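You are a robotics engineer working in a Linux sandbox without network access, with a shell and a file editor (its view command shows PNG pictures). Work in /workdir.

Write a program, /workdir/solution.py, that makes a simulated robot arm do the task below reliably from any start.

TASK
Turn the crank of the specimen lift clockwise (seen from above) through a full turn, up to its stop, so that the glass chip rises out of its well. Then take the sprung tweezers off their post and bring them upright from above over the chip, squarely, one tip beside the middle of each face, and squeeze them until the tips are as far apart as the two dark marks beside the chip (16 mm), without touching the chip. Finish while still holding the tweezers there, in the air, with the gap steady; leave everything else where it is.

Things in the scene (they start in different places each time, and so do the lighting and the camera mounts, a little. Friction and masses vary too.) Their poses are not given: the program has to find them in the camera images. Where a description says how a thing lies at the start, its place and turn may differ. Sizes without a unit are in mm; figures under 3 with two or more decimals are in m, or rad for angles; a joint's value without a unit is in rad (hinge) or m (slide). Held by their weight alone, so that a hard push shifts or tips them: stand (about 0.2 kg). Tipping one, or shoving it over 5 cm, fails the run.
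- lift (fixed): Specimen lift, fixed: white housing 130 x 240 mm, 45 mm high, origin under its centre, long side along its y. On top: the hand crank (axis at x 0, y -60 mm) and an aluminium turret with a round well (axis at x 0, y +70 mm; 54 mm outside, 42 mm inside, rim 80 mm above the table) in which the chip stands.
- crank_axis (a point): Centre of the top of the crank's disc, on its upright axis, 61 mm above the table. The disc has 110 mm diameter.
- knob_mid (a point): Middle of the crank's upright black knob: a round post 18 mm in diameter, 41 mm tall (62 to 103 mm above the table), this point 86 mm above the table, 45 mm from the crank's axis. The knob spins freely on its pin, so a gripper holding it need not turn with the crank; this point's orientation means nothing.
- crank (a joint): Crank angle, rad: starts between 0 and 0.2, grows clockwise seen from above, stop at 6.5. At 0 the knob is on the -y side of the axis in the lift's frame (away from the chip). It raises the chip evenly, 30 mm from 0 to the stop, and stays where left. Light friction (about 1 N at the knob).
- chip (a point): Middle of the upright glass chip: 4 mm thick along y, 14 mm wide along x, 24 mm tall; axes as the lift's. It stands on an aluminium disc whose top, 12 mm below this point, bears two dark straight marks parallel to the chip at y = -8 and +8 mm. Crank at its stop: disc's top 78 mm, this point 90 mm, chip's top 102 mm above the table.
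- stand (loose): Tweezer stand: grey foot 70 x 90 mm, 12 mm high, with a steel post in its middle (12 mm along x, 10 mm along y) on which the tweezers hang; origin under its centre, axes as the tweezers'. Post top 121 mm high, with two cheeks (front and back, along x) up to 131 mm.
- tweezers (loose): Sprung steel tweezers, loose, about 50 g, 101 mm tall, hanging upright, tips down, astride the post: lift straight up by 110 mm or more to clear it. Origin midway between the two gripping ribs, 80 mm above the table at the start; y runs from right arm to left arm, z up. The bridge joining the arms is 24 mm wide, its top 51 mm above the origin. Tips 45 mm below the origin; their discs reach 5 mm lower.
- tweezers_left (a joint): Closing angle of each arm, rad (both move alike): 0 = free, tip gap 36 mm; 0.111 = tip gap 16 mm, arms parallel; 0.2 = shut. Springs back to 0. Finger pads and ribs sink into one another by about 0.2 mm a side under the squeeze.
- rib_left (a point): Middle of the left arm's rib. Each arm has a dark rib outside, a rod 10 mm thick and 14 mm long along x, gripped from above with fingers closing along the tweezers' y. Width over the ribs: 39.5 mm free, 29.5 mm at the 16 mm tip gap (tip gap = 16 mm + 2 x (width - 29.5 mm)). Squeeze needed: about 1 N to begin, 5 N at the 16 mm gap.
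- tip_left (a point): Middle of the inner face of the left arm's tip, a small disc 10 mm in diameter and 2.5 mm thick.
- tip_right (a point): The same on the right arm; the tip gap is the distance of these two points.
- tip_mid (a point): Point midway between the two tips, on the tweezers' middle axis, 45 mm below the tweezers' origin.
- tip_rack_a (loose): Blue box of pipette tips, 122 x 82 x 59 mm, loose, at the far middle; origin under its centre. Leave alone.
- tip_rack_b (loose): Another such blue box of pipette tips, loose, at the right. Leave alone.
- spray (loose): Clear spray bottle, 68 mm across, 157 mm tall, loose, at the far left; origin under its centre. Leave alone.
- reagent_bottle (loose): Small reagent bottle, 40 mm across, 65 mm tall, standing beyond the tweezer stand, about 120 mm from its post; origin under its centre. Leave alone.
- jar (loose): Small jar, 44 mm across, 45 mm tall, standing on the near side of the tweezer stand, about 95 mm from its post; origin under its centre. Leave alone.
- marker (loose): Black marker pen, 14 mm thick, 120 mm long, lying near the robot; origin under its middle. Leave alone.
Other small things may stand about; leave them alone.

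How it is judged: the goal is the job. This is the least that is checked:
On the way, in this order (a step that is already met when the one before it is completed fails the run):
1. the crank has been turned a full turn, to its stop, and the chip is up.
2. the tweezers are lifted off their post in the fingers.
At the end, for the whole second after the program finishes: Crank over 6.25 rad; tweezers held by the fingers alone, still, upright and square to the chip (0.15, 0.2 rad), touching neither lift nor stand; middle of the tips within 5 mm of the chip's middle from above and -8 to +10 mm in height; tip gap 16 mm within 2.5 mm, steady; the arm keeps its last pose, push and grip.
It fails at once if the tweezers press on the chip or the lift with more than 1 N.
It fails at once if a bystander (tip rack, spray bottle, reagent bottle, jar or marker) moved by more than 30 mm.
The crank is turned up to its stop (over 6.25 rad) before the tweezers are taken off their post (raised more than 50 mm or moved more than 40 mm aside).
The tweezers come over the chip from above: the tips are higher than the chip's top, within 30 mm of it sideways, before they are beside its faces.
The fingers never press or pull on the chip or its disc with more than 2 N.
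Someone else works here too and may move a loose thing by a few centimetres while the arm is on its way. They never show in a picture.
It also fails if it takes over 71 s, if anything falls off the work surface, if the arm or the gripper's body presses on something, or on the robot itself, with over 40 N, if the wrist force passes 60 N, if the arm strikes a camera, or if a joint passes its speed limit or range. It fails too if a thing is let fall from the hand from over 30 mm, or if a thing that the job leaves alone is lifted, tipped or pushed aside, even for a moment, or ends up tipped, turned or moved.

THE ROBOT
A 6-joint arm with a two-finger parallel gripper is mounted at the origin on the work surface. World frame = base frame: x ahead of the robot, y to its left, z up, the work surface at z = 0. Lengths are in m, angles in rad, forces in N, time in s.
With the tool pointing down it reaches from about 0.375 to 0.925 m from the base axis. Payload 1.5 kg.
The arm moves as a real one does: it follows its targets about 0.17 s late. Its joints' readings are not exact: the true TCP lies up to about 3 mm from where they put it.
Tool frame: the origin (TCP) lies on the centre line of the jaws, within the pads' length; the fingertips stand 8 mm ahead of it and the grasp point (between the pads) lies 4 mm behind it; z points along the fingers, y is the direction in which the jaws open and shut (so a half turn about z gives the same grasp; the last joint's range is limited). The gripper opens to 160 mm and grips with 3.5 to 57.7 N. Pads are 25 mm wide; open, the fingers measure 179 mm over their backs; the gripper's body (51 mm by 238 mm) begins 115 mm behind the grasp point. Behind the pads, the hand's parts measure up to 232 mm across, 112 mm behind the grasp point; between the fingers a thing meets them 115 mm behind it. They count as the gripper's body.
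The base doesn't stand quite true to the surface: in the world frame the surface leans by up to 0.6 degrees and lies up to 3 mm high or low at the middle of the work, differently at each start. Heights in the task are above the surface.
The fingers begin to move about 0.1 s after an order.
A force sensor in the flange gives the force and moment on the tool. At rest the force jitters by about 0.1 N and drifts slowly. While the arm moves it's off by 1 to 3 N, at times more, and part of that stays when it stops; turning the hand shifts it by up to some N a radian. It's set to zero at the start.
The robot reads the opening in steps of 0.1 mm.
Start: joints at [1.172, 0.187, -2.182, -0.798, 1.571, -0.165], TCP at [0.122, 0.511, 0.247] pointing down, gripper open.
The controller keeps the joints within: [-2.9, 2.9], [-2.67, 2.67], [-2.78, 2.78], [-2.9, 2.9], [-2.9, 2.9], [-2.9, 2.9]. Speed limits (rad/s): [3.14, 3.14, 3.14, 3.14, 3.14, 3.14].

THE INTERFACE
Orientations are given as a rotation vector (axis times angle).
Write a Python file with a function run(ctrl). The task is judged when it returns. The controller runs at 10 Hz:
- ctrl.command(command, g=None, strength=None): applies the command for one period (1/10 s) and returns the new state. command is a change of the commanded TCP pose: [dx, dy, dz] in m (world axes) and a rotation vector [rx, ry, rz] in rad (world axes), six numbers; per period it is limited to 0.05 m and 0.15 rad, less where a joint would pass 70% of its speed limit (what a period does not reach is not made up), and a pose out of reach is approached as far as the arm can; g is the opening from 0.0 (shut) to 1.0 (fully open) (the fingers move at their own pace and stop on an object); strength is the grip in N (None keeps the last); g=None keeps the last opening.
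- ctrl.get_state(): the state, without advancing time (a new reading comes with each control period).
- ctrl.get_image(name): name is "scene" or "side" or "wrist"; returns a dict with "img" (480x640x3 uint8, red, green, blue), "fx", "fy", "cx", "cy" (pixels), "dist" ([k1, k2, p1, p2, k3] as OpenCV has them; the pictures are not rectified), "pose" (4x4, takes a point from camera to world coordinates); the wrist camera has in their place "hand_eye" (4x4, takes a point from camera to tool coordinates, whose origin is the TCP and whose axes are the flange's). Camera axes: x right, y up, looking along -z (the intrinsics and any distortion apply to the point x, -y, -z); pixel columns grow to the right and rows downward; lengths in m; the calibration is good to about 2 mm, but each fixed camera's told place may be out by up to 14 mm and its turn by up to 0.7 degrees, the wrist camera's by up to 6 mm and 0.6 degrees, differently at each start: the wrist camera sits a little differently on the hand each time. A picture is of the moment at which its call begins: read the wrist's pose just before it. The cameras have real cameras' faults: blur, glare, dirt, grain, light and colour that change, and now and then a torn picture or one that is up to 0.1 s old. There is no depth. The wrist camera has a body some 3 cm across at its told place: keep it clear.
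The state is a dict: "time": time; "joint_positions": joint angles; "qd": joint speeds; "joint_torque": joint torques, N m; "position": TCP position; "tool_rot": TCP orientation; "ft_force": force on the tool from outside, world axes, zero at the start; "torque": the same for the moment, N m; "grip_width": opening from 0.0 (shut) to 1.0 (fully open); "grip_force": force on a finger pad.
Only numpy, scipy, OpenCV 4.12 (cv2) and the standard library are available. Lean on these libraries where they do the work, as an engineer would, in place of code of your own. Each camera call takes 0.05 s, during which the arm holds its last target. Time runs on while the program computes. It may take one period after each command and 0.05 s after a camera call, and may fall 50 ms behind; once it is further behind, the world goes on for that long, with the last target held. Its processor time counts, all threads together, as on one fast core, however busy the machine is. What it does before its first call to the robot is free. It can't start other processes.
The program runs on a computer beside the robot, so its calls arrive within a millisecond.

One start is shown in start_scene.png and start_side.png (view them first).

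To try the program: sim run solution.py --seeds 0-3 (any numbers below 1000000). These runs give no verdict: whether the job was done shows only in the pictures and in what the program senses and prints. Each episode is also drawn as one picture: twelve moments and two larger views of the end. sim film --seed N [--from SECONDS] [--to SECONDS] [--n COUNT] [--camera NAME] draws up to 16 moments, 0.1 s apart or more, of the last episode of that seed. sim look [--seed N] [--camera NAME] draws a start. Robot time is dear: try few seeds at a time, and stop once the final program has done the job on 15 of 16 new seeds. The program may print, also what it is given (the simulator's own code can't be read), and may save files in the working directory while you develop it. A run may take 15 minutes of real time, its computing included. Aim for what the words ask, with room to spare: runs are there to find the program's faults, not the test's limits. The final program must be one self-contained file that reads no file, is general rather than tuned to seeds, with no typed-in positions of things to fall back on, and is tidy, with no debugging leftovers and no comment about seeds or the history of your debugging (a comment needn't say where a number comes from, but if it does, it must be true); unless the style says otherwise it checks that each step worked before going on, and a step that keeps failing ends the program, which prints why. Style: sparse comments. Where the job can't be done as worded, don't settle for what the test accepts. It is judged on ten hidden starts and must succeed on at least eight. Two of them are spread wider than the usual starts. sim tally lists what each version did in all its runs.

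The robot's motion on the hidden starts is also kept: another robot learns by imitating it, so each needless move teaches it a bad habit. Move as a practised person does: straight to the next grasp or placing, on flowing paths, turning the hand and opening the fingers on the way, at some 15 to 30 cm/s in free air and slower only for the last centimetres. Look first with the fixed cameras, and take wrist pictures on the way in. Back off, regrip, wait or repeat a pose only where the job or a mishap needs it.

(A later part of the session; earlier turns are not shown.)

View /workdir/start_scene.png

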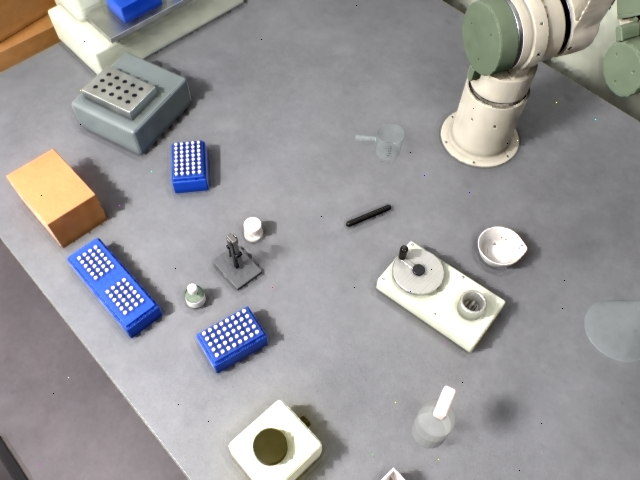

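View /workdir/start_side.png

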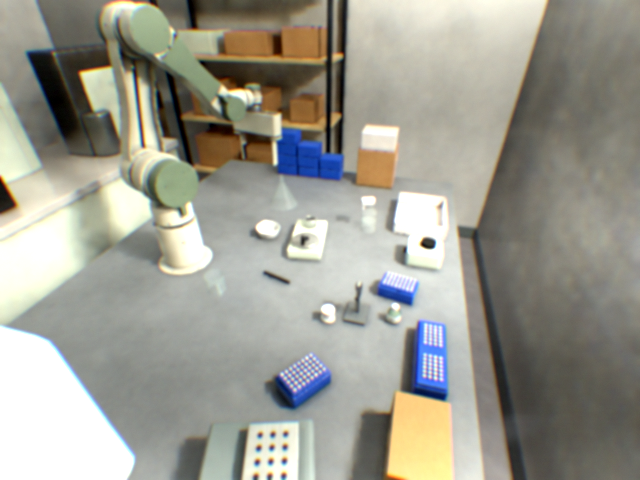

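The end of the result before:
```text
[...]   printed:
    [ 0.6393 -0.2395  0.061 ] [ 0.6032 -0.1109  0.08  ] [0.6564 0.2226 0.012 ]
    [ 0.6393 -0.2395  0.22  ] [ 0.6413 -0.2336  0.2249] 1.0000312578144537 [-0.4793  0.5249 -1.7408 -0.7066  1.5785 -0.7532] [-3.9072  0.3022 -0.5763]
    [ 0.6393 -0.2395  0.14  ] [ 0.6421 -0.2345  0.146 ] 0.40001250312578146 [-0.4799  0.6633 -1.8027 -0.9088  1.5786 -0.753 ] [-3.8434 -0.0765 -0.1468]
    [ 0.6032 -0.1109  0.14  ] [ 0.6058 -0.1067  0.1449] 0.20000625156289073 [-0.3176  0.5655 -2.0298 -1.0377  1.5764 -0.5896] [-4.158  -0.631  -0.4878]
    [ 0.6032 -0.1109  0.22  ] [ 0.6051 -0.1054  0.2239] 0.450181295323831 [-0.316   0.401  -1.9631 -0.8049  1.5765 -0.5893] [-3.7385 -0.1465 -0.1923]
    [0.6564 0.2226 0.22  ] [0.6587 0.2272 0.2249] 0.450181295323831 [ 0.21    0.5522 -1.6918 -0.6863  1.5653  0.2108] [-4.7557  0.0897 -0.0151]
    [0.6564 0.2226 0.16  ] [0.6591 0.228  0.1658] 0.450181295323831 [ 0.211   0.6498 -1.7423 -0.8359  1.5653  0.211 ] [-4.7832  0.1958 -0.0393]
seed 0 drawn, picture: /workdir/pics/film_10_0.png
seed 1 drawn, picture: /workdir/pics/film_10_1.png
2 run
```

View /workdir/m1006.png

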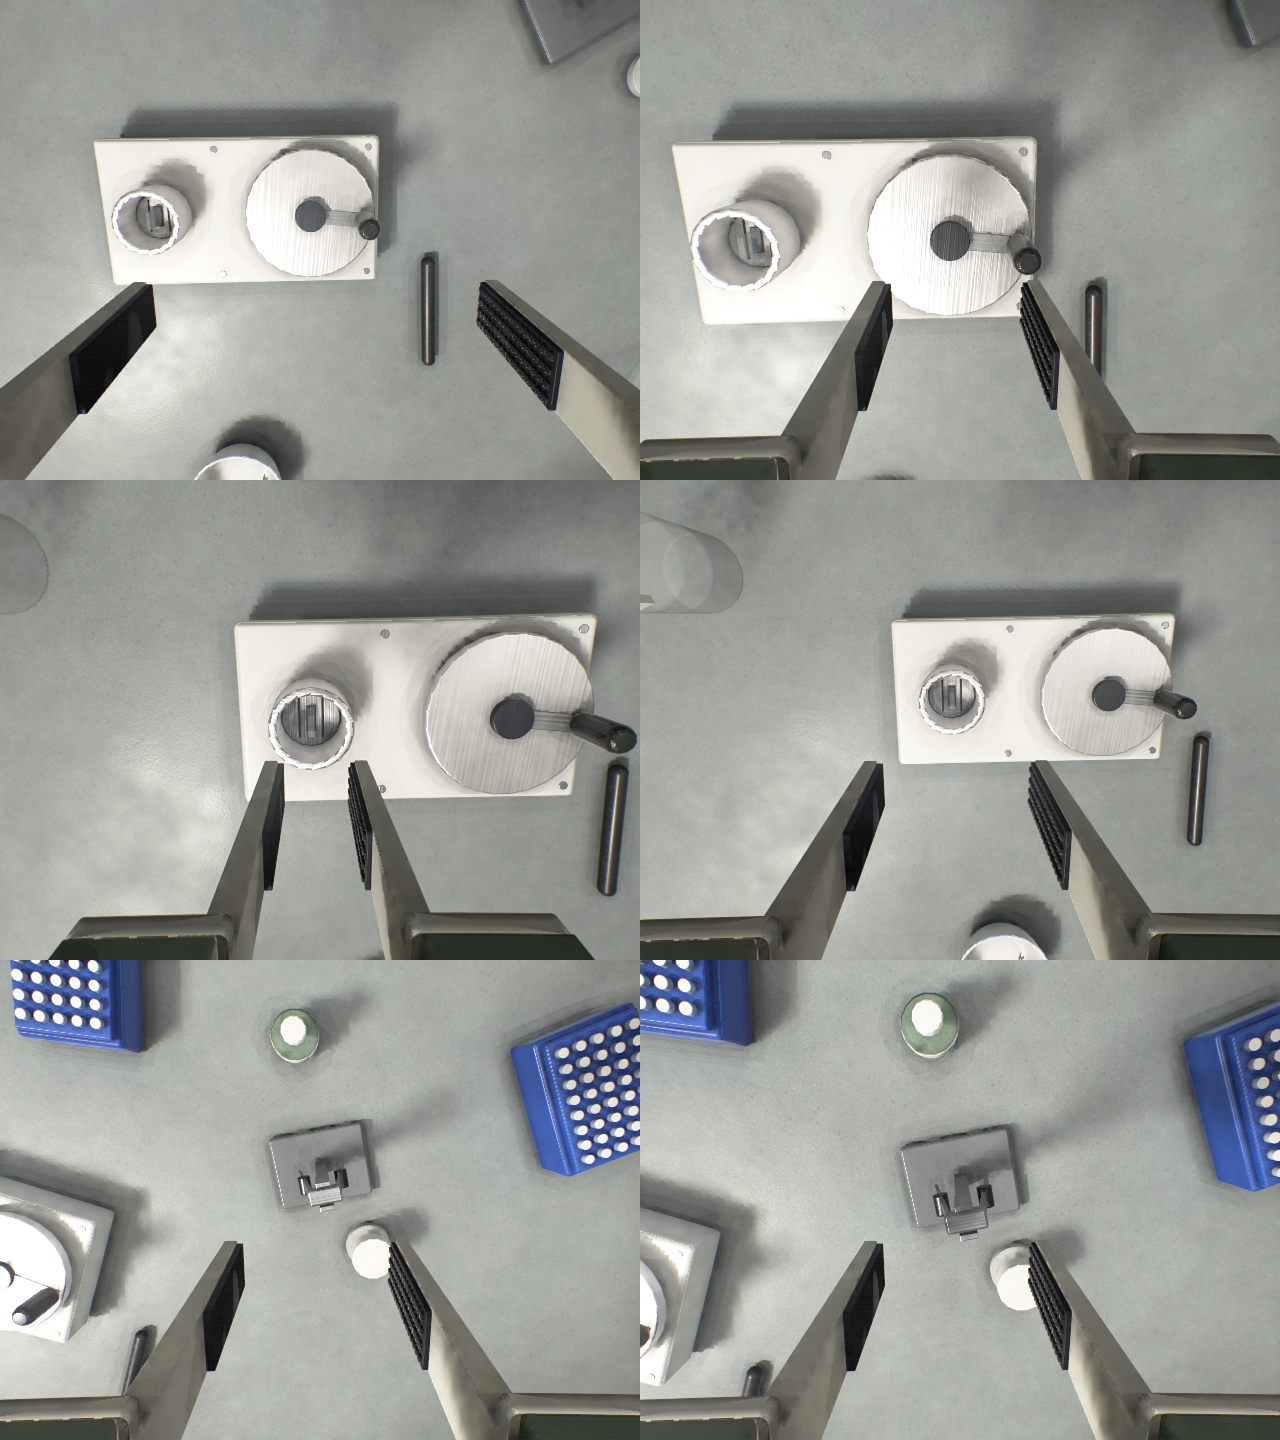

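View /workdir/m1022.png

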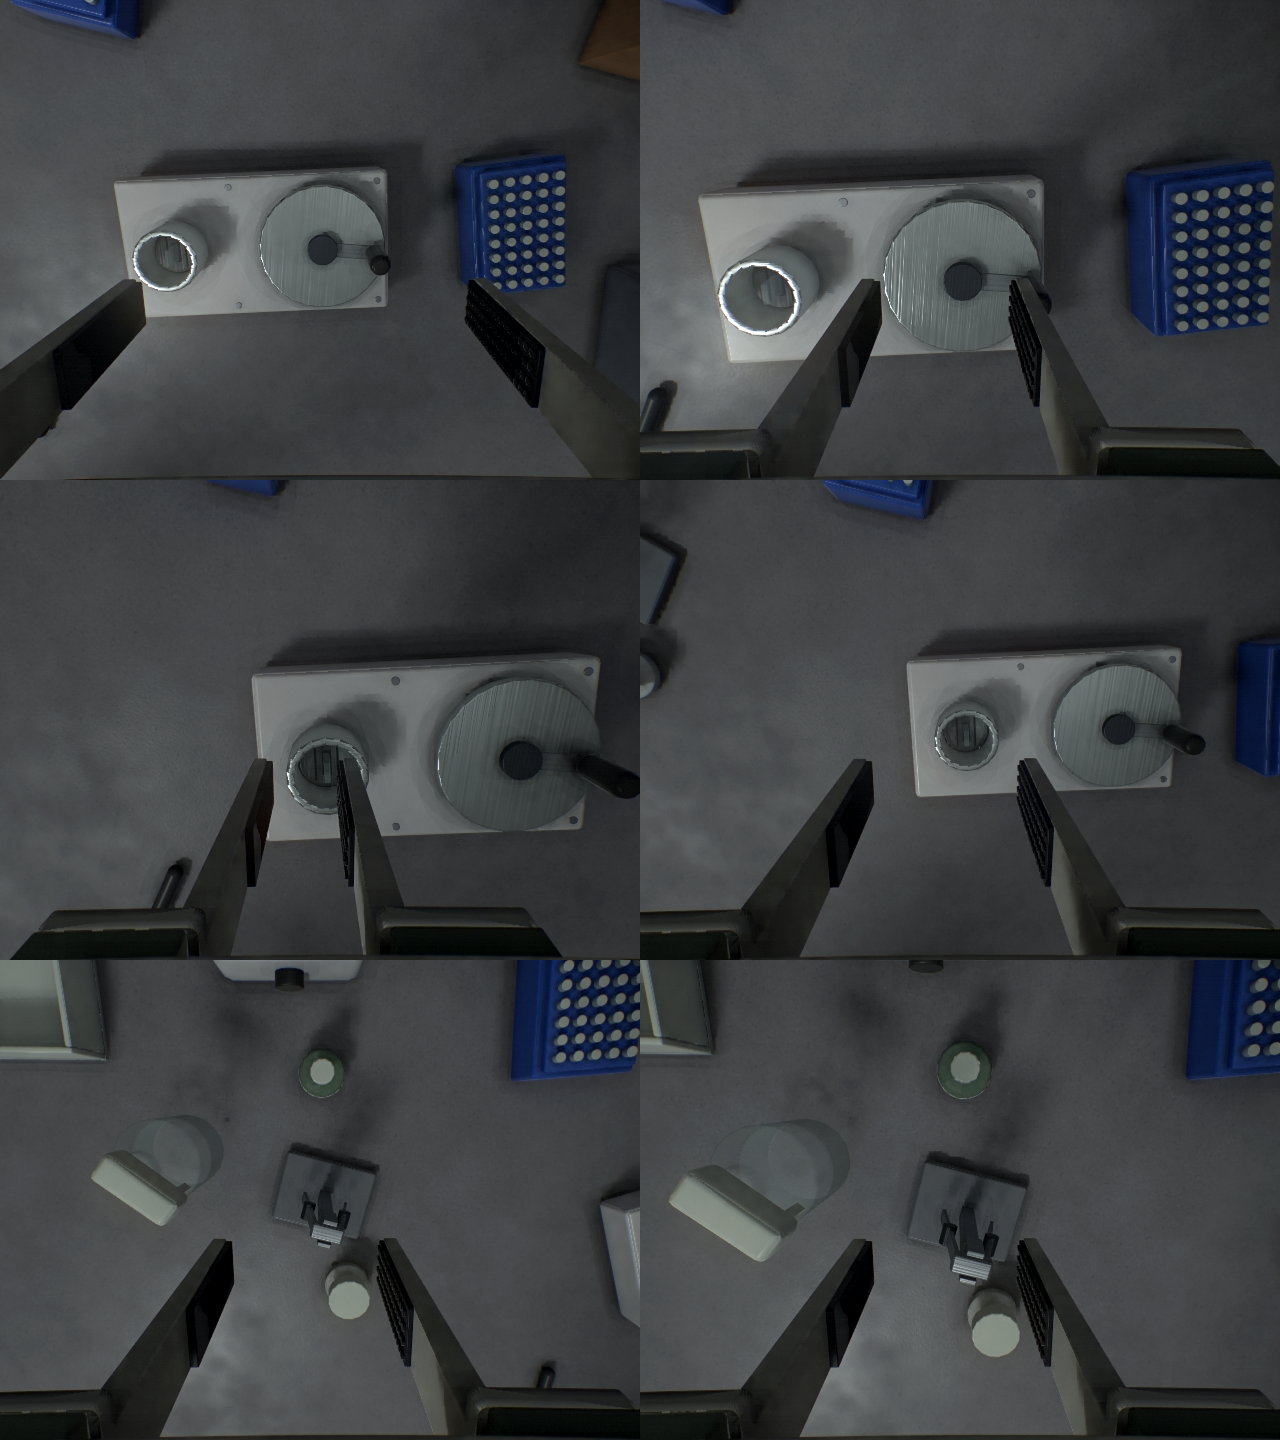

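```bash
cd /workdir; python3 -c "
import pickle,cv2,numpy as np
from scipy.spatial.transform import Rotation as Ro
np.set_printoptions(precision=4,suppress=True,linewidth=170)
out=[]
for k,c in ((1006,(322,225)),(1022,(328,260))):
    sc,log,L=pickle.load(open('d/p%d.pkl'%k,'rb'))
    I=[l[2]['img'][...,::-1] for l in log if l[0]=='still']
    a=I[5][c[1]-80:c[1]+80,c[0]-80:c[0]+80]
    a=cv2.resize(a,None,fx=4,fy=4,interpolation=cv2.INTER_CUBIC)
    b=I[5][270:430,180:460]; b=cv2.resize(b,(640,366),interpolation=cv2.INTER_CUBIC)
    out.append(cv2.normalize(np.vstack([a,b]),None,0,255,cv2.NORM_MINMAX))
    if k==1006:
        print(log[0][1]['time'],log[0][1]['position'])
        for s in L[:60]: print(round(s['time'],2),s['position'],(Ro.from_rotvec(s['tool_rot'])*Ro.from_euler('x',np.pi)).as_euler('xyz'),s['ft_force'],round(s['grip_width'],3))
cv2.imwrite('m.png',np.hstack(out))
"
```

View /workdir/m.png

View /workdir/pics/film_10_1.png

```text
0.05 [0.1194 0.5054 0.2417]
0.2 [0.1194 0.5054 0.2418] [0.0024 0.0137 1.337 ] [-0.3575 -0.0312 -0.3842] 1.0
0.3 [0.1201 0.5056 0.2426] [0.0022 0.0115 1.3339] [-1.0454 -0.1518 -0.3644] 1.0
0.4 [0.1236 0.5051 0.2447] [0.0011 0.005  1.3225] [-0.9278  0.7167  0.6488] 1.0
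0.5 [0.1285 0.5005 0.2451] [0.0007 0.003  1.3019] [-0.504   0.602   0.1643] 1.0
0.65 [0.1374 0.4908 0.245 ] [0.     0.0015 1.2633] [-0.8918  1.5372  0.0742] 1.0
0.75 [0.1447 0.4834 0.2452] [-0.0004 -0.0005  1.231 ] [-1.3196  0.287   0.7741] 1.0
0.85 [0.1544 0.4719 0.2446] [-0.0009 -0.0005  1.1872] [ 0.4797 -0.523   0.12  ] 1.0
0.95 [0.166  0.4583 0.244 ] [-0.0013 -0.0009  1.1348] [-0.0771 -0.573  -0.6821] 1.0
1.1 [0.1827 0.4382 0.2431] [-0.0018 -0.0014  1.0583] [ 0.054   0.6457 -0.5669] 1.0
1.2 [0.1946 0.4249 0.2428] [-0.0021 -0.003   1.0047] [ 1.8174  1.3937 -0.4273] 1.0
1.3 [0.209  0.4078 0.2419] [-0.0025 -0.0032  0.939 ] [ 0.1938 -0.3617 -0.3848] 1.0
1.4 [0.225 0.389 0.241] [-0.003  -0.004   0.8661] [ 1.9189  0.9988 -0.5896] 1.0
1.55 [0.2467 0.3628 0.2397] [-0.0034 -0.0048  0.766 ] [ 1.1982  0.5037 -0.0695] 1.0
1.65 [0.2611 0.3464 0.2392] [-0.0036 -0.0064  0.7007] [2.5925 0.2586 0.9211] 1.0
1.75 [0.2779 0.3265 0.2382] [-0.0038 -0.0069  0.6239] [ 2.711  -0.5228 -0.5875] 1.0
1.85 [0.2959 0.3053 0.2372] [-0.0041 -0.0078  0.5419] [ 4.1655 -2.3013 -0.5932] 1.0
2.0 [0.3194 0.277  0.2357] [-0.0043 -0.0086  0.4335] [ 2.8067 -1.7994 -0.1756] 1.0
2.1 [0.3342 0.2599 0.2356] [-0.0042 -0.0111  0.3661] [ 3.1884 -2.3994  0.9911] 1.0
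2.2 [0.3502 0.2398 0.234 ] [-0.0044 -0.0105  0.2893] [ 2.2818 -3.6718 -0.0574] 1.0
2.3 [0.3673 0.2193 0.2327] [-0.0043 -0.0104  0.2101] [ 4.063  -2.6648  0.7653] 1.0
2.45 [0.3894 0.1929 0.2314] [-0.0043 -0.0112  0.1093] [ 3.617  -2.8357 -0.3374] 1.0
2.55 [0.402  0.1775 0.2306] [-0.0043 -0.0115  0.0493] [ 3.9182 -4.5084 -0.1472] 1.0
2.65 [0.4165 0.1607 0.2299] [-0.0042 -0.0124 -0.0162] [ 4.7658 -5.2133  0.0202] 1.0
2.75 [0.4306 0.1439 0.2289] [-0.0039 -0.0126 -0.0808] [ 5.0636 -4.6761 -1.1015] 1.0
2.9 [0.4476 0.1235 0.2277] [-0.0036 -0.0129 -0.1583] [ 4.6648 -6.2493  0.3311] 1.0
3.0 [0.4567 0.1129 0.227 ] [-0.0035 -0.013  -0.2004] [ 3.5905 -7.6152  0.2416] 1.0
3.1 [0.4669 0.102  0.2266] [-0.003  -0.0143 -0.2432] [ 5.1458 -5.6366  0.4498] 1.0
3.2 [0.4757 0.092  0.2261] [-0.0026 -0.0149 -0.2813] [ 4.0955 -7.3118 -0.0403] 1.0
3.35 [0.4839 0.0818 0.2251] [-0.0026 -0.0139 -0.3201] [ 4.0498 -7.6736  0.2005] 1.0
3.45 [0.487  0.0779 0.2249] [-0.0026 -0.0137 -0.3356] [ 3.8874 -7.0761  0.4478] 1.0
3.55 [0.4893 0.0754 0.2249] [-0.0024 -0.0141 -0.3453] [ 4.3452 -7.2893 -0.3685] 1.0
3.65 [0.4901 0.0745 0.2249] [-0.0023 -0.014  -0.3493] [ 3.9423 -6.9729 -0.3755] 1.0
3.75 [0.4903 0.0742 0.2248] [-0.0023 -0.0139 -0.3506] [ 4.0626 -6.7978 -0.5712] 1.0
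3.85 [0.4904 0.0741 0.2249] [-0.0023 -0.014  -0.3511] [ 3.9548 -6.9386 -0.1682] 1.0
4.0 [0.4905 0.0739 0.2248] [-0.0023 -0.0139 -0.3514] [ 3.4858 -6.6589  0.0067] 1.0
4.1 [0.4917 0.0739 0.2236] [-0.0014 -0.0166 -0.3515] [ 4.1939 -7.3071  0.8459] 0.922
4.2 [0.4921 0.0738 0.2176] [-0.001  -0.0178 -0.3516] [ 4.6368 -7.5387  1.6157] 0.801
4.3 [0.4915 0.0738 0.2065] [-0.0017 -0.0156 -0.3517] [ 4.4049 -7.3792  0.6695] 0.674
4.4 [0.4916 0.0738 0.1931] [-0.002  -0.0149 -0.3517] [ 3.4713 -6.7844  0.4968] 0.548
4.5 [0.4914 0.0737 0.1786] [-0.0025 -0.0135 -0.3518] [ 4.3062 -7.1393 -0.3273] 0.431
4.6 [0.4911 0.0737 0.1647] [-0.003  -0.0119 -0.3519] [ 4.7196 -6.6347 -0.1926] 0.404
4.7 [0.4906 0.0737 0.1534] [-0.0035 -0.0102 -0.352 ] [ 4.0623 -7.5236 -0.1012] 0.401
4.8 [0.4903 0.0737 0.1467] [-0.0038 -0.0093 -0.352 ] [ 4.0227 -7.0586 -1.0124] 0.4
4.9 [0.4907 0.0737 0.1452] [-0.0029 -0.0119 -0.3519] [ 4.2898 -6.9966 -0.1456] 0.4
5.0 [0.4914 0.0737 0.1457] [-0.0019 -0.015  -0.3519] [ 4.073  -7.0992  0.1563] 0.4
5.1 [0.4913 0.0737 0.1457] [-0.0018 -0.0154 -0.3519] [ 3.86   -7.1572 -0.1835] 0.4
5.25 [0.491  0.0737 0.1454] [-0.002  -0.0151 -0.353 ] [ 3.8659 -8.028   0.2723] 0.4
5.35 [0.4915 0.0765 0.1448] [-0.0028 -0.014  -0.355 ] [ 3.6198 -8.186   0.6129] 0.322
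5.45 [0.4953 0.0862 0.1447] [-0.0028 -0.0136 -0.3552] [ 3.2461 -8.4218  0.3169] 0.222
5.55 [0.5018 0.1026 0.1448] [-0.0022 -0.0139 -0.3538] [ 3.8321 -7.38    1.403 ] 0.203
5.65 [0.5092 0.123  0.1447] [-0.002  -0.0138 -0.3524] [ 3.2992 -7.5751  0.7085] 0.2
5.75 [0.5172 0.1451 0.1445] [-0.0018 -0.0135 -0.3512] [ 4.4594 -7.8048  0.4632] 0.2
5.85 [0.5247 0.1662 0.1444] [-0.0015 -0.0134 -0.35  ] [ 4.6097 -6.9699 -0.3077] 0.2
5.95 [0.5306 0.1833 0.1443] [-0.0012 -0.0133 -0.3488] [ 5.6705 -6.0824  0.541 ] 0.2
6.05 [0.5339 0.1931 0.1442] [-0.0018 -0.0133 -0.3488] [ 4.4706 -6.2398  0.1384] 0.2
6.15 [0.535  0.1963 0.1442] [-0.0027 -0.0131 -0.3504] [ 4.3643 -6.8694 -0.0113] 0.2
6.25 [0.5354 0.1968 0.1444] [-0.003  -0.0132 -0.352 ] [ 4.038  -7.3343 -0.0863] 0.2
6.35 [0.5358 0.197  0.1447] [-0.0028 -0.0136 -0.3528] [ 4.2175 -7.1359  0.1462] 0.2
6.5 [0.536  0.1972 0.1448] [-0.0028 -0.0134 -0.3527] [ 4.0802 -7.1427  0.1222] 0.2
6.6 [0.535  0.1971 0.1454] [-0.0049 -0.0101 -0.3525] [ 3.9757 -7.519  -1.1185] 0.278
```

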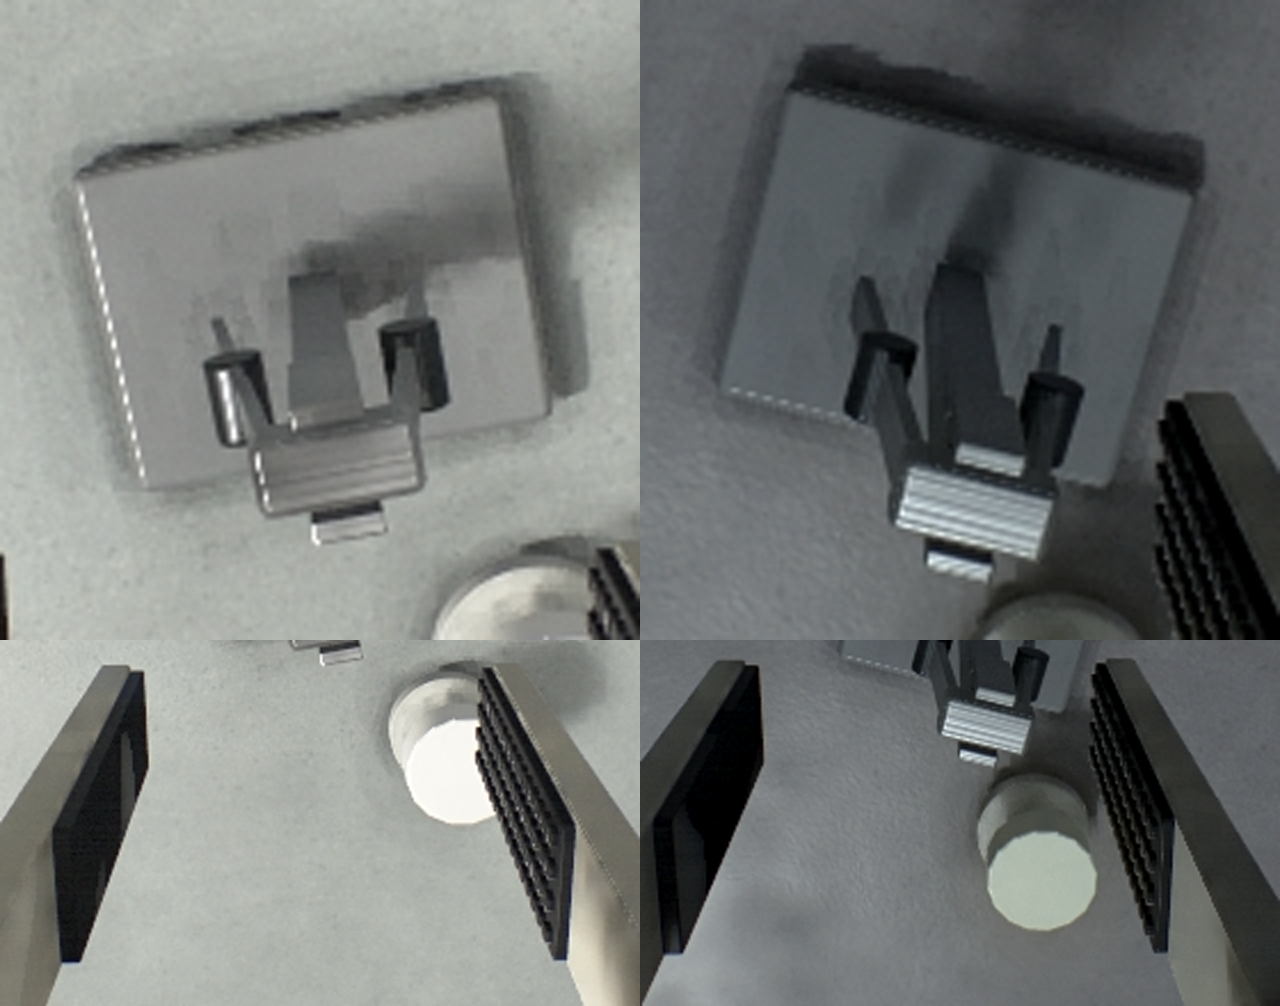

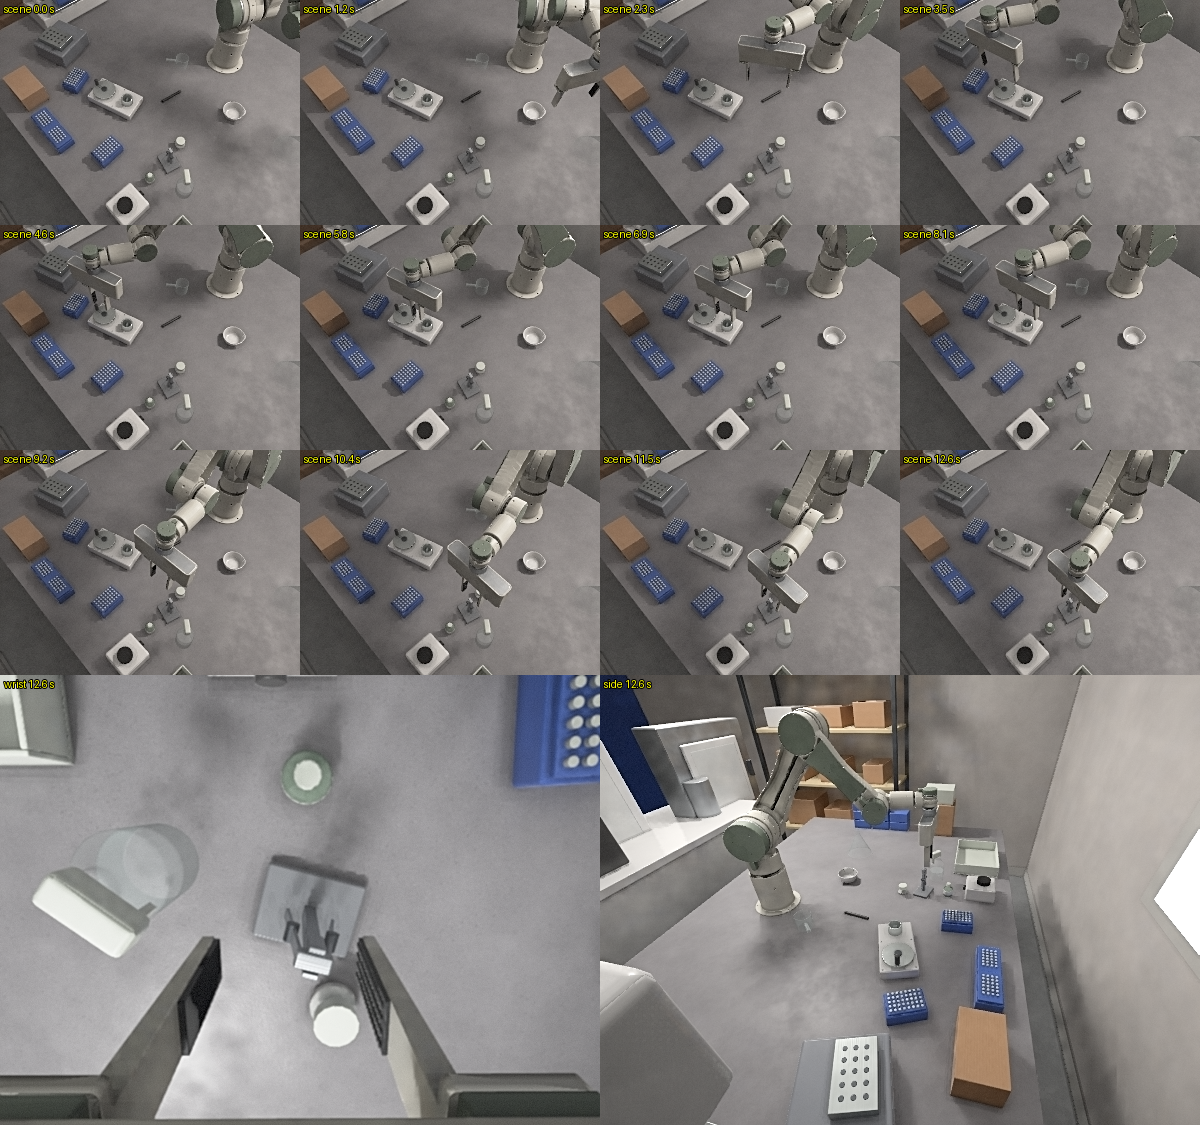

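```bash
cd /workdir; python3 -c "
import pickle,cv2,numpy as np
out=[]
for k in (1006,1022):
    sc,log,L=pickle.load(open('d/p%d.pkl'%k,'rb'))
    I=[l[2]['img'][...,::-1] for l in log if l[0]=='still']
    a=I[2][120:440,210:640]
    a=cv2.resize(a,None,fx=3,fy=3,interpolation=cv2.INTER_CUBIC)
    out.append(cv2.normalize(a,None,0,255,cv2.NORM_MINMAX))
    if k==1006:
      a=I[0][270:430]; a=np.hstack([a[:,50:170],a[:,460:580]]); a=(255*(a/255.)**.6).astype(np.uint8)
      cv2.imwrite('m2.png',cv2.resize(a,None,fx=6,fy=6,interpolation=cv2.INTER_CUBIC))
cv2.imwrite('m.png',np.vstack(out))
"; mkdir -p looks; for s in $(seq 6 45); do f=$(sim look --seed $s --camera scene | awk '{print $2}'); mv $f looks/s$s.png; done; for i in 0 1 2 3 4 5; do cp pics/look_$((i+1)).png looks/s$i.png; done; for s in $(seq 0 23); do f=$(sim look --seed $s --camera wrist | awk '{print $2}'); mv $f looks/w$s.png; done
```

View /workdir/m.png

View /workdir/m2.png

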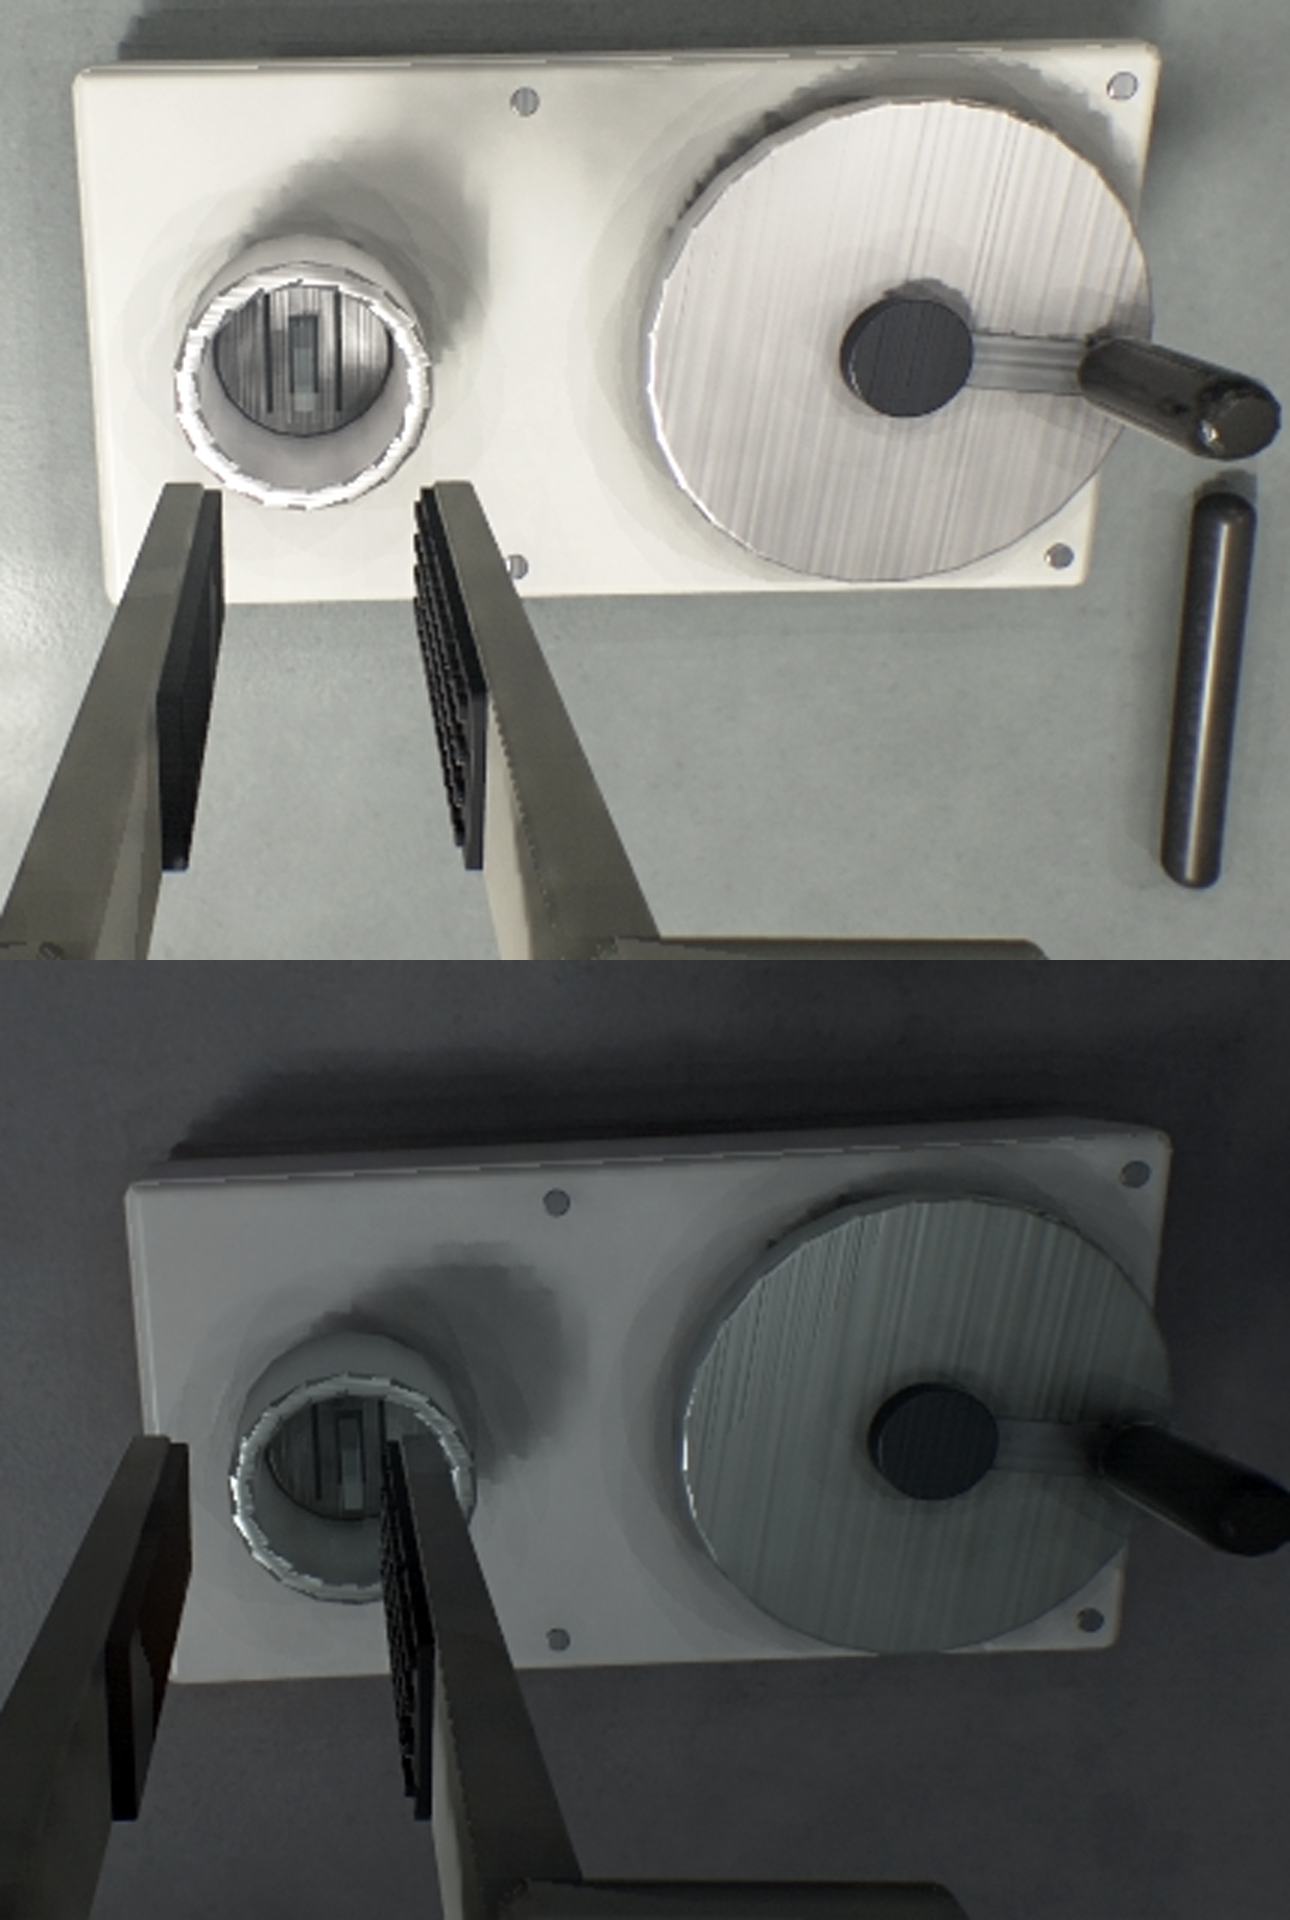

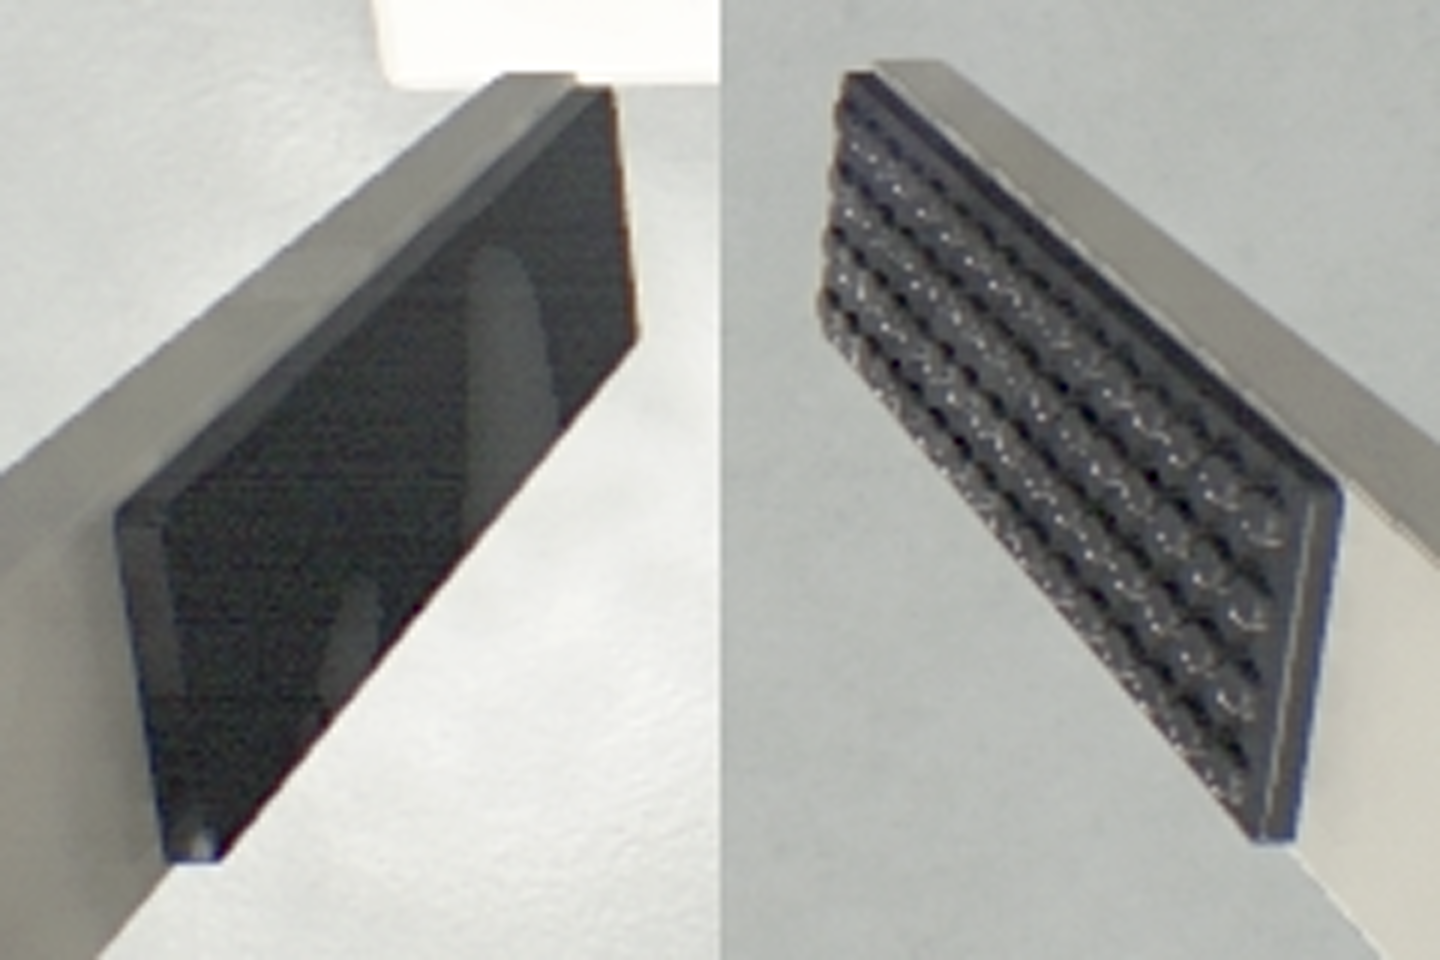

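```bash
cd /workdir; cat > vis.py <<'E'
import cv2
import numpy as np
from scipy.optimize import least_squares
from scipy.spatial.transform import Rotation

MM = 1e-3
BRIGHT, DARK, EITHER, HIDES = 1, -1, 0, None


def pose(xyz, rotvec):
    T = np.eye(4)
    T[:3, :3] = cv2.Rodrigues(np.asarray(rotvec, float))[0]
    T[:3, 3] = xyz
    return T


def moved(T, points):
    return points @ T[:3, :3].T + T[:3, 3]


def placement(q):
    """Pose of a thing on the table from x, y, z, yaw and two small leans."""
    return pose(q[:3], [q[4], q[5], 0]) @ pose([0, 0, 0], [0, 0, q[3]])


def box(xs, ys, zs):
    return MM * np.array([[x, y, z] for x in xs for y in ys for z in zs], float)


def post(x, y, rings, n=24):
    """Upright round solid, from (radius, height) pairs."""
    a = np.linspace(0, 2 * np.pi, n, endpoint=False)
    return MM * np.vstack([np.c_[x + r * np.cos(a), y + r * np.sin(a), np.full(n, z)] for r, z in rings])


def rib(y):
    return post(0, y, [(5, -7), (5, 7)], 16)[:, ::-1] + [0, 0, 80 * MM]


class Picture:
    """Undistorted log brightness, and the projection into it."""

    def __init__(self, shot, camera_pose):
        self.K = np.array([[shot["fx"], 0, shot["cx"]], [0, shot["fy"], shot["cy"]], [0, 0, 1]])
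        green = cv2.undistort(np.ascontiguousarray(shot["img"][..., 1]), self.K, np.asarray(shot["dist"]))
        self.log = np.log(cv2.GaussianBlur(green.astype(np.float32), (0, 0), 0.8) + 10)
        self.P = self.K @ np.diag([1, -1, -1]) @ np.linalg.inv(camera_pose)[:3]
        self.hidden = np.full(green.shape, 255, np.uint8)
        self.hidden[10:-10, 10:-10] = 0

    def project(self, points):
        h = points @ self.P[:, :3].T + self.P[:, 3]
        return h[..., :2] / np.maximum(h[..., 2:], 0.01)

    def hide(self, points):
        hull = cv2.convexHull(np.int32(np.round(self.project(points))))
        cv2.fillConvexPoly(self.hidden, hull, 255)


def lookup(image, uv, outside=0.0):
    return cv2.remap(image, np.float32(uv), None, cv2.INTER_LINEAR, borderValue=outside)


def outline(pic, parts, spacing):
    """Visible samples on the outlines of convex parts, listed nearest first: the two vertices
    each lies between, its share of the way, its outward normal in the picture and its shade."""
    hidden, rows, first = pic.hidden.copy(), [], 0
    for vertices, shade in parts:
        uv = pic.project(vertices)
        a = cv2.convexHull(np.float32(uv), returnPoints=False)[:, 0]
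        b = np.roll(a, -1)
        if shade is not HIDES:
            edge = uv[b] - uv[a]
            length = np.linalg.norm(edge, axis=1) + 1e-9
            ends = np.cumsum(length)
            s = np.linspace(0, ends[-1], int(np.clip(ends[-1] / spacing, 12, 120)), endpoint=False) + 0.01
            k = np.searchsorted(ends, s).clip(max=len(a) - 1)
            share = 1 - (ends[k] - s) / length[k]
            at = pic.project(vertices[a[k]] + share[:, None] * (vertices[b[k]] - vertices[a[k]]))
            normal = edge[k, ::-1] * [1, -1] / length[k, None]
            seen = lookup(hidden, at[None], 255)[0] == 0
            rows.append(np.c_[a[k] + first, b[k] + first, share, normal, np.full(len(k), shade)][seen])
        hull = np.int32(np.round(uv[a]))
        cv2.fillConvexPoly(hidden, hull, 255)
        cv2.polylines(hidden, [hull], True, 255, 3)
        first += len(vertices)
    rows = np.vstack(rows)
    return rows[:, 0].astype(int), rows[:, 1].astype(int), rows[:, 2:3], rows[:, 3:5], rows[:, 5:]


def fit(pic, model, start, spread, reaches, spacing=5):
    """Fit model(q)'s outlines to the picture's edges, searching `reaches` pixels to each side in turn.
    Returns q, the share of the samples that lie on an edge, and their number."""
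    start, spread = np.array(start, float), np.asarray(spread, float)
    q = start.copy()
    for reach in reaches:
        parts = model(q)
        a, b, share, normal, shade = outline(pic, parts, spacing)
        if len(a) < 20:
            return start, 0.0, 0

        def samples(parts):
            v = np.vstack([p[0] for p in parts])
            return pic.project(v[a] + share * (v[b] - v[a]))

        at = samples(parts)
        slope = np.stack([((samples(model(q + d)) - at) * normal).sum(1) for d in np.diag(spread * 0.01)], 1) / 0.01
        steps = np.arange(-reach - 1, reach + 1.25, 0.5)
        profile = np.exp(lookup(pic.log, at[:, None] + steps[:, None] * normal[:, None]))+1e-3
        drop = (profile[:, :-4] - profile[:, 4:])
        drop = np.where(shade == EITHER, abs(drop), drop * shade)
        contrast = drop / (profile[:, :-4] + profile[:, 4:]) * 2
        peak = np.zeros(drop.shape, bool)
        peak[:, 1:-1] = (drop[:, 1:-1] >= drop[:, :-2]) & (drop[:, 1:-1] > drop[:, 2:])
        steps = steps[2:-2]
        best = (peak * contrast * np.exp(-(steps / reach) ** 2)).argmax(1).clip(1, len(steps) - 2)
        i = np.arange(len(a))
        left, mid, right = drop[i, best - 1], drop[i, best], drop[i, best + 1]
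        offset = steps[best] + 0.25 * ((left - right) / np.minimum(left - 2 * mid + right, -1e-6)).clip(-1, 1)
        strength = (peak * contrast)[i, best].clip(0)
        weight = np.tanh(strength / 0.12)
        z0 = (q - start) / spread
        z = np.zeros(len(q))
        for scale in np.geomspace(reach / 2, max(reach / 6, 0.6), 5):
            w = weight / (1 + ((slope @ z - offset) / scale) ** 2) / 4
            z = np.linalg.solve(slope.T @ (w[:, None] * slope) + np.eye(len(q)), slope.T @ (w * offset) - z0)
        q = q + z * spread
    on_edge = (abs(slope @ z - offset) < 1.2) & (strength > 0.04)
    fit.dbg = at, normal, offset, on_edge
    return q, on_edge.mean(), len(a)


def draw(pic, model, q, spacing=3, S=3, pad=25):
    parts = model(q)
    a, b, share, normal, shade = outline(pic, parts, spacing)
    v = np.vstack([p[0] for p in parts]); at = pic.project(v[a] + share * (v[b] - v[a]))
    lo = np.maximum(at.min(0) - pad, 0).astype(int); hi = (at.max(0) + pad).astype(int)
    im = cv2.normalize(np.exp(pic.log*.7)[lo[1]:hi[1], lo[0]:hi[0]], None, 0, 255, cv2.NORM_MINMAX).astype(np.uint8)
    im = cv2.cvtColor(cv2.resize(im, None, fx=S, fy=S, interpolation=cv2.INTER_CUBIC), cv2.COLOR_GRAY2BGR)
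    for p in at: cv2.circle(im, tuple(np.int32(np.round((p - lo + .5) * S - .5))), 1, (0, 0, 255), -1)
    return im

def sheet(ims, cols):
    h = max(i.shape[0] for i in ims); w = max(i.shape[1] for i in ims)
    out = np.zeros((h * -(-len(ims) // cols), w * cols, 3), np.uint8)
    for k, i in enumerate(ims): out[k // cols * h:k // cols * h + i.shape[0], k % cols * w:k % cols * w + i.shape[1]] = i
    return out
E
cat > t1.py <<'E'
from vis import *
import pickle,time
np.set_printoptions(precision=2,suppress=True,linewidth=170)
sc,log,L=pickle.load(open('d/p1006.pkl','rb')); sh=dict(log[0][2]); HE=np.array(sh['hand_eye'])
def mk(w,free):
  def model(q):
    T=HE@np.linalg.inv(pose(q[:3],q[3:6]))@np.linalg.inv(HE)
    ln,th,wd,ins=(q[6:] if free else G)
    return [(moved(T,box([-wd,wd],[s*(w/2+ins*(s>0)),s*(w/2+th)],[8,8-ln])),DARK) for s in(1,-1)]
  return model
G=[50,3,12.5,0]
R=[];ims=[]
for i in range(24):
    sh['img']=cv2.imread('looks/w%d.png'%i)[...,::-1]
    p=Picture(sh,HE)
    q,ok,n=fit(p,mk(160,True),[0]*6+G,[.004]*3+[.006]*3+[3,.5,.01,.3],[20,12,6,3,3])
    print(i,q[:6]*1000,q[6:],round(ok,2),n); R.append(q)
    if i<4: ims.append(draw(p,mk(160,True),q,S=2))
print(np.median(R,0)*np.r_[[1000]*6,[1]*4],np.std(R,0)*np.r_[[1000]*6,[1]*4])
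cv2.imwrite('m.png',sheet(ims,1))
E
python3 t1.py
```

View /workdir/m.png

```text
0 [-1.03  4.08 -1.95  1.83  0.96  1.03] [47.31  2.56 12.5   0.11] 0.64 100
1 [ 3.49  4.04 -1.47  1.88 -2.01  0.3 ] [55.27  2.88 12.5  -0.  ] 0.56 112
2 [-1.19  4.33  0.75  1.71  0.73  0.42] [51.63  2.44 12.5   0.17] 0.51 104
3 [ 0.12  0.99 -3.75  0.09  0.03 -0.84] [49.27  2.39 12.5   0.15] 0.32 102
4 [-0.27 -0.35  2.72 -0.35 -0.41 -2.28] [51.39  2.86 12.5  -0.03] 0.52 100
5 [ 0.21 -2.29 -4.84 -0.75 -0.09 -1.6 ] [53.43  2.95 12.5  -0.01] 0.48 111
6 [-1.01  1.93 -4.73  1.21  1.94  1.75] [46.87  2.58 12.5   0.15] 0.51 99
7 [ 1.25  2.09 -2.29  0.91 -0.08 -0.47] [48.09  2.67 12.5   0.08] 0.57 101
8 [ 1.79  3.23 -1.76  1.3   1.44  6.18] [51.04  2.96 12.5   0.07] 0.48 105
9 [-2.31  0.02 -2.77 -0.15  1.49 -0.17] [49.09  2.37 12.5   0.18] 0.68 100
10 [ 3.16  4.11  2.16  1.47 -2.79  0.82] [54.48  2.92 12.5  -0.08] 0.54 108
11 [-2.26  3.45  1.66  1.05  1.68  0.29] [48.08  2.55 12.5   0.07] 0.57 98
12 [ 0.77  0.48 -5.06  0.64  0.02  0.61] [48.66  2.63 12.5   0.14] 0.55 103
13 [-2.84  0.98 -3.22  0.63  2.58  0.41] [46.01  2.21 12.5   0.26] 0.49 96
14 [-1.13  3.21 -1.65  1.98  0.44  0.69] [52.54  2.48 12.5   0.12] 0.48 107
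15 [ 4.76  1.47 -5.02  1.15 -3.36 -1.53] [51.76  2.63 12.5   0.13] 0.45 108
16 [ 0.44  4.27 -3.37  2.01 -0.67 -1.98] [52.26  2.49 12.5   0.15] 0.5 109
17 [ 0.56 -2.29 -5.86 -0.9   0.4   2.27] [50.11  2.68 12.5   0.06] 0.5 105
18 [-0.33  5.02 -3.58  2.29  2.4   3.86] [45.85  2.46 12.5   0.18] 0.5 98
19 [ 2.23  1.93 -0.98  0.21 -2.83 -1.83] [50.99  2.84 12.5   0.05] 0.56 103
20 [ 0.16  1.45 -3.22  1.05  0.9   1.52] [48.71  2.63 12.5   0.1 ] 0.41 101
21 [-0.86 -0.56 -2.89  0.14 -0.03 -1.7 ] [48.05  2.51 12.5   0.17] 0.44 100
22 [-0.88  2.94  1.21  0.62  1.2   0.88] [51.51  2.78 12.5  -0.  ] 0.57 104
23 [-0.54  2.99 -5.24  1.96  1.29 -2.14] [49.43  2.39 12.5   0.27] 0.58 104
[-0.07  2.01 -2.83  1.05  0.42  0.35 49.77  2.6  12.5   0.12] [1.83 2.01 2.43 0.89 1.58 1.95 2.5  0.2  0.   0.09]
```

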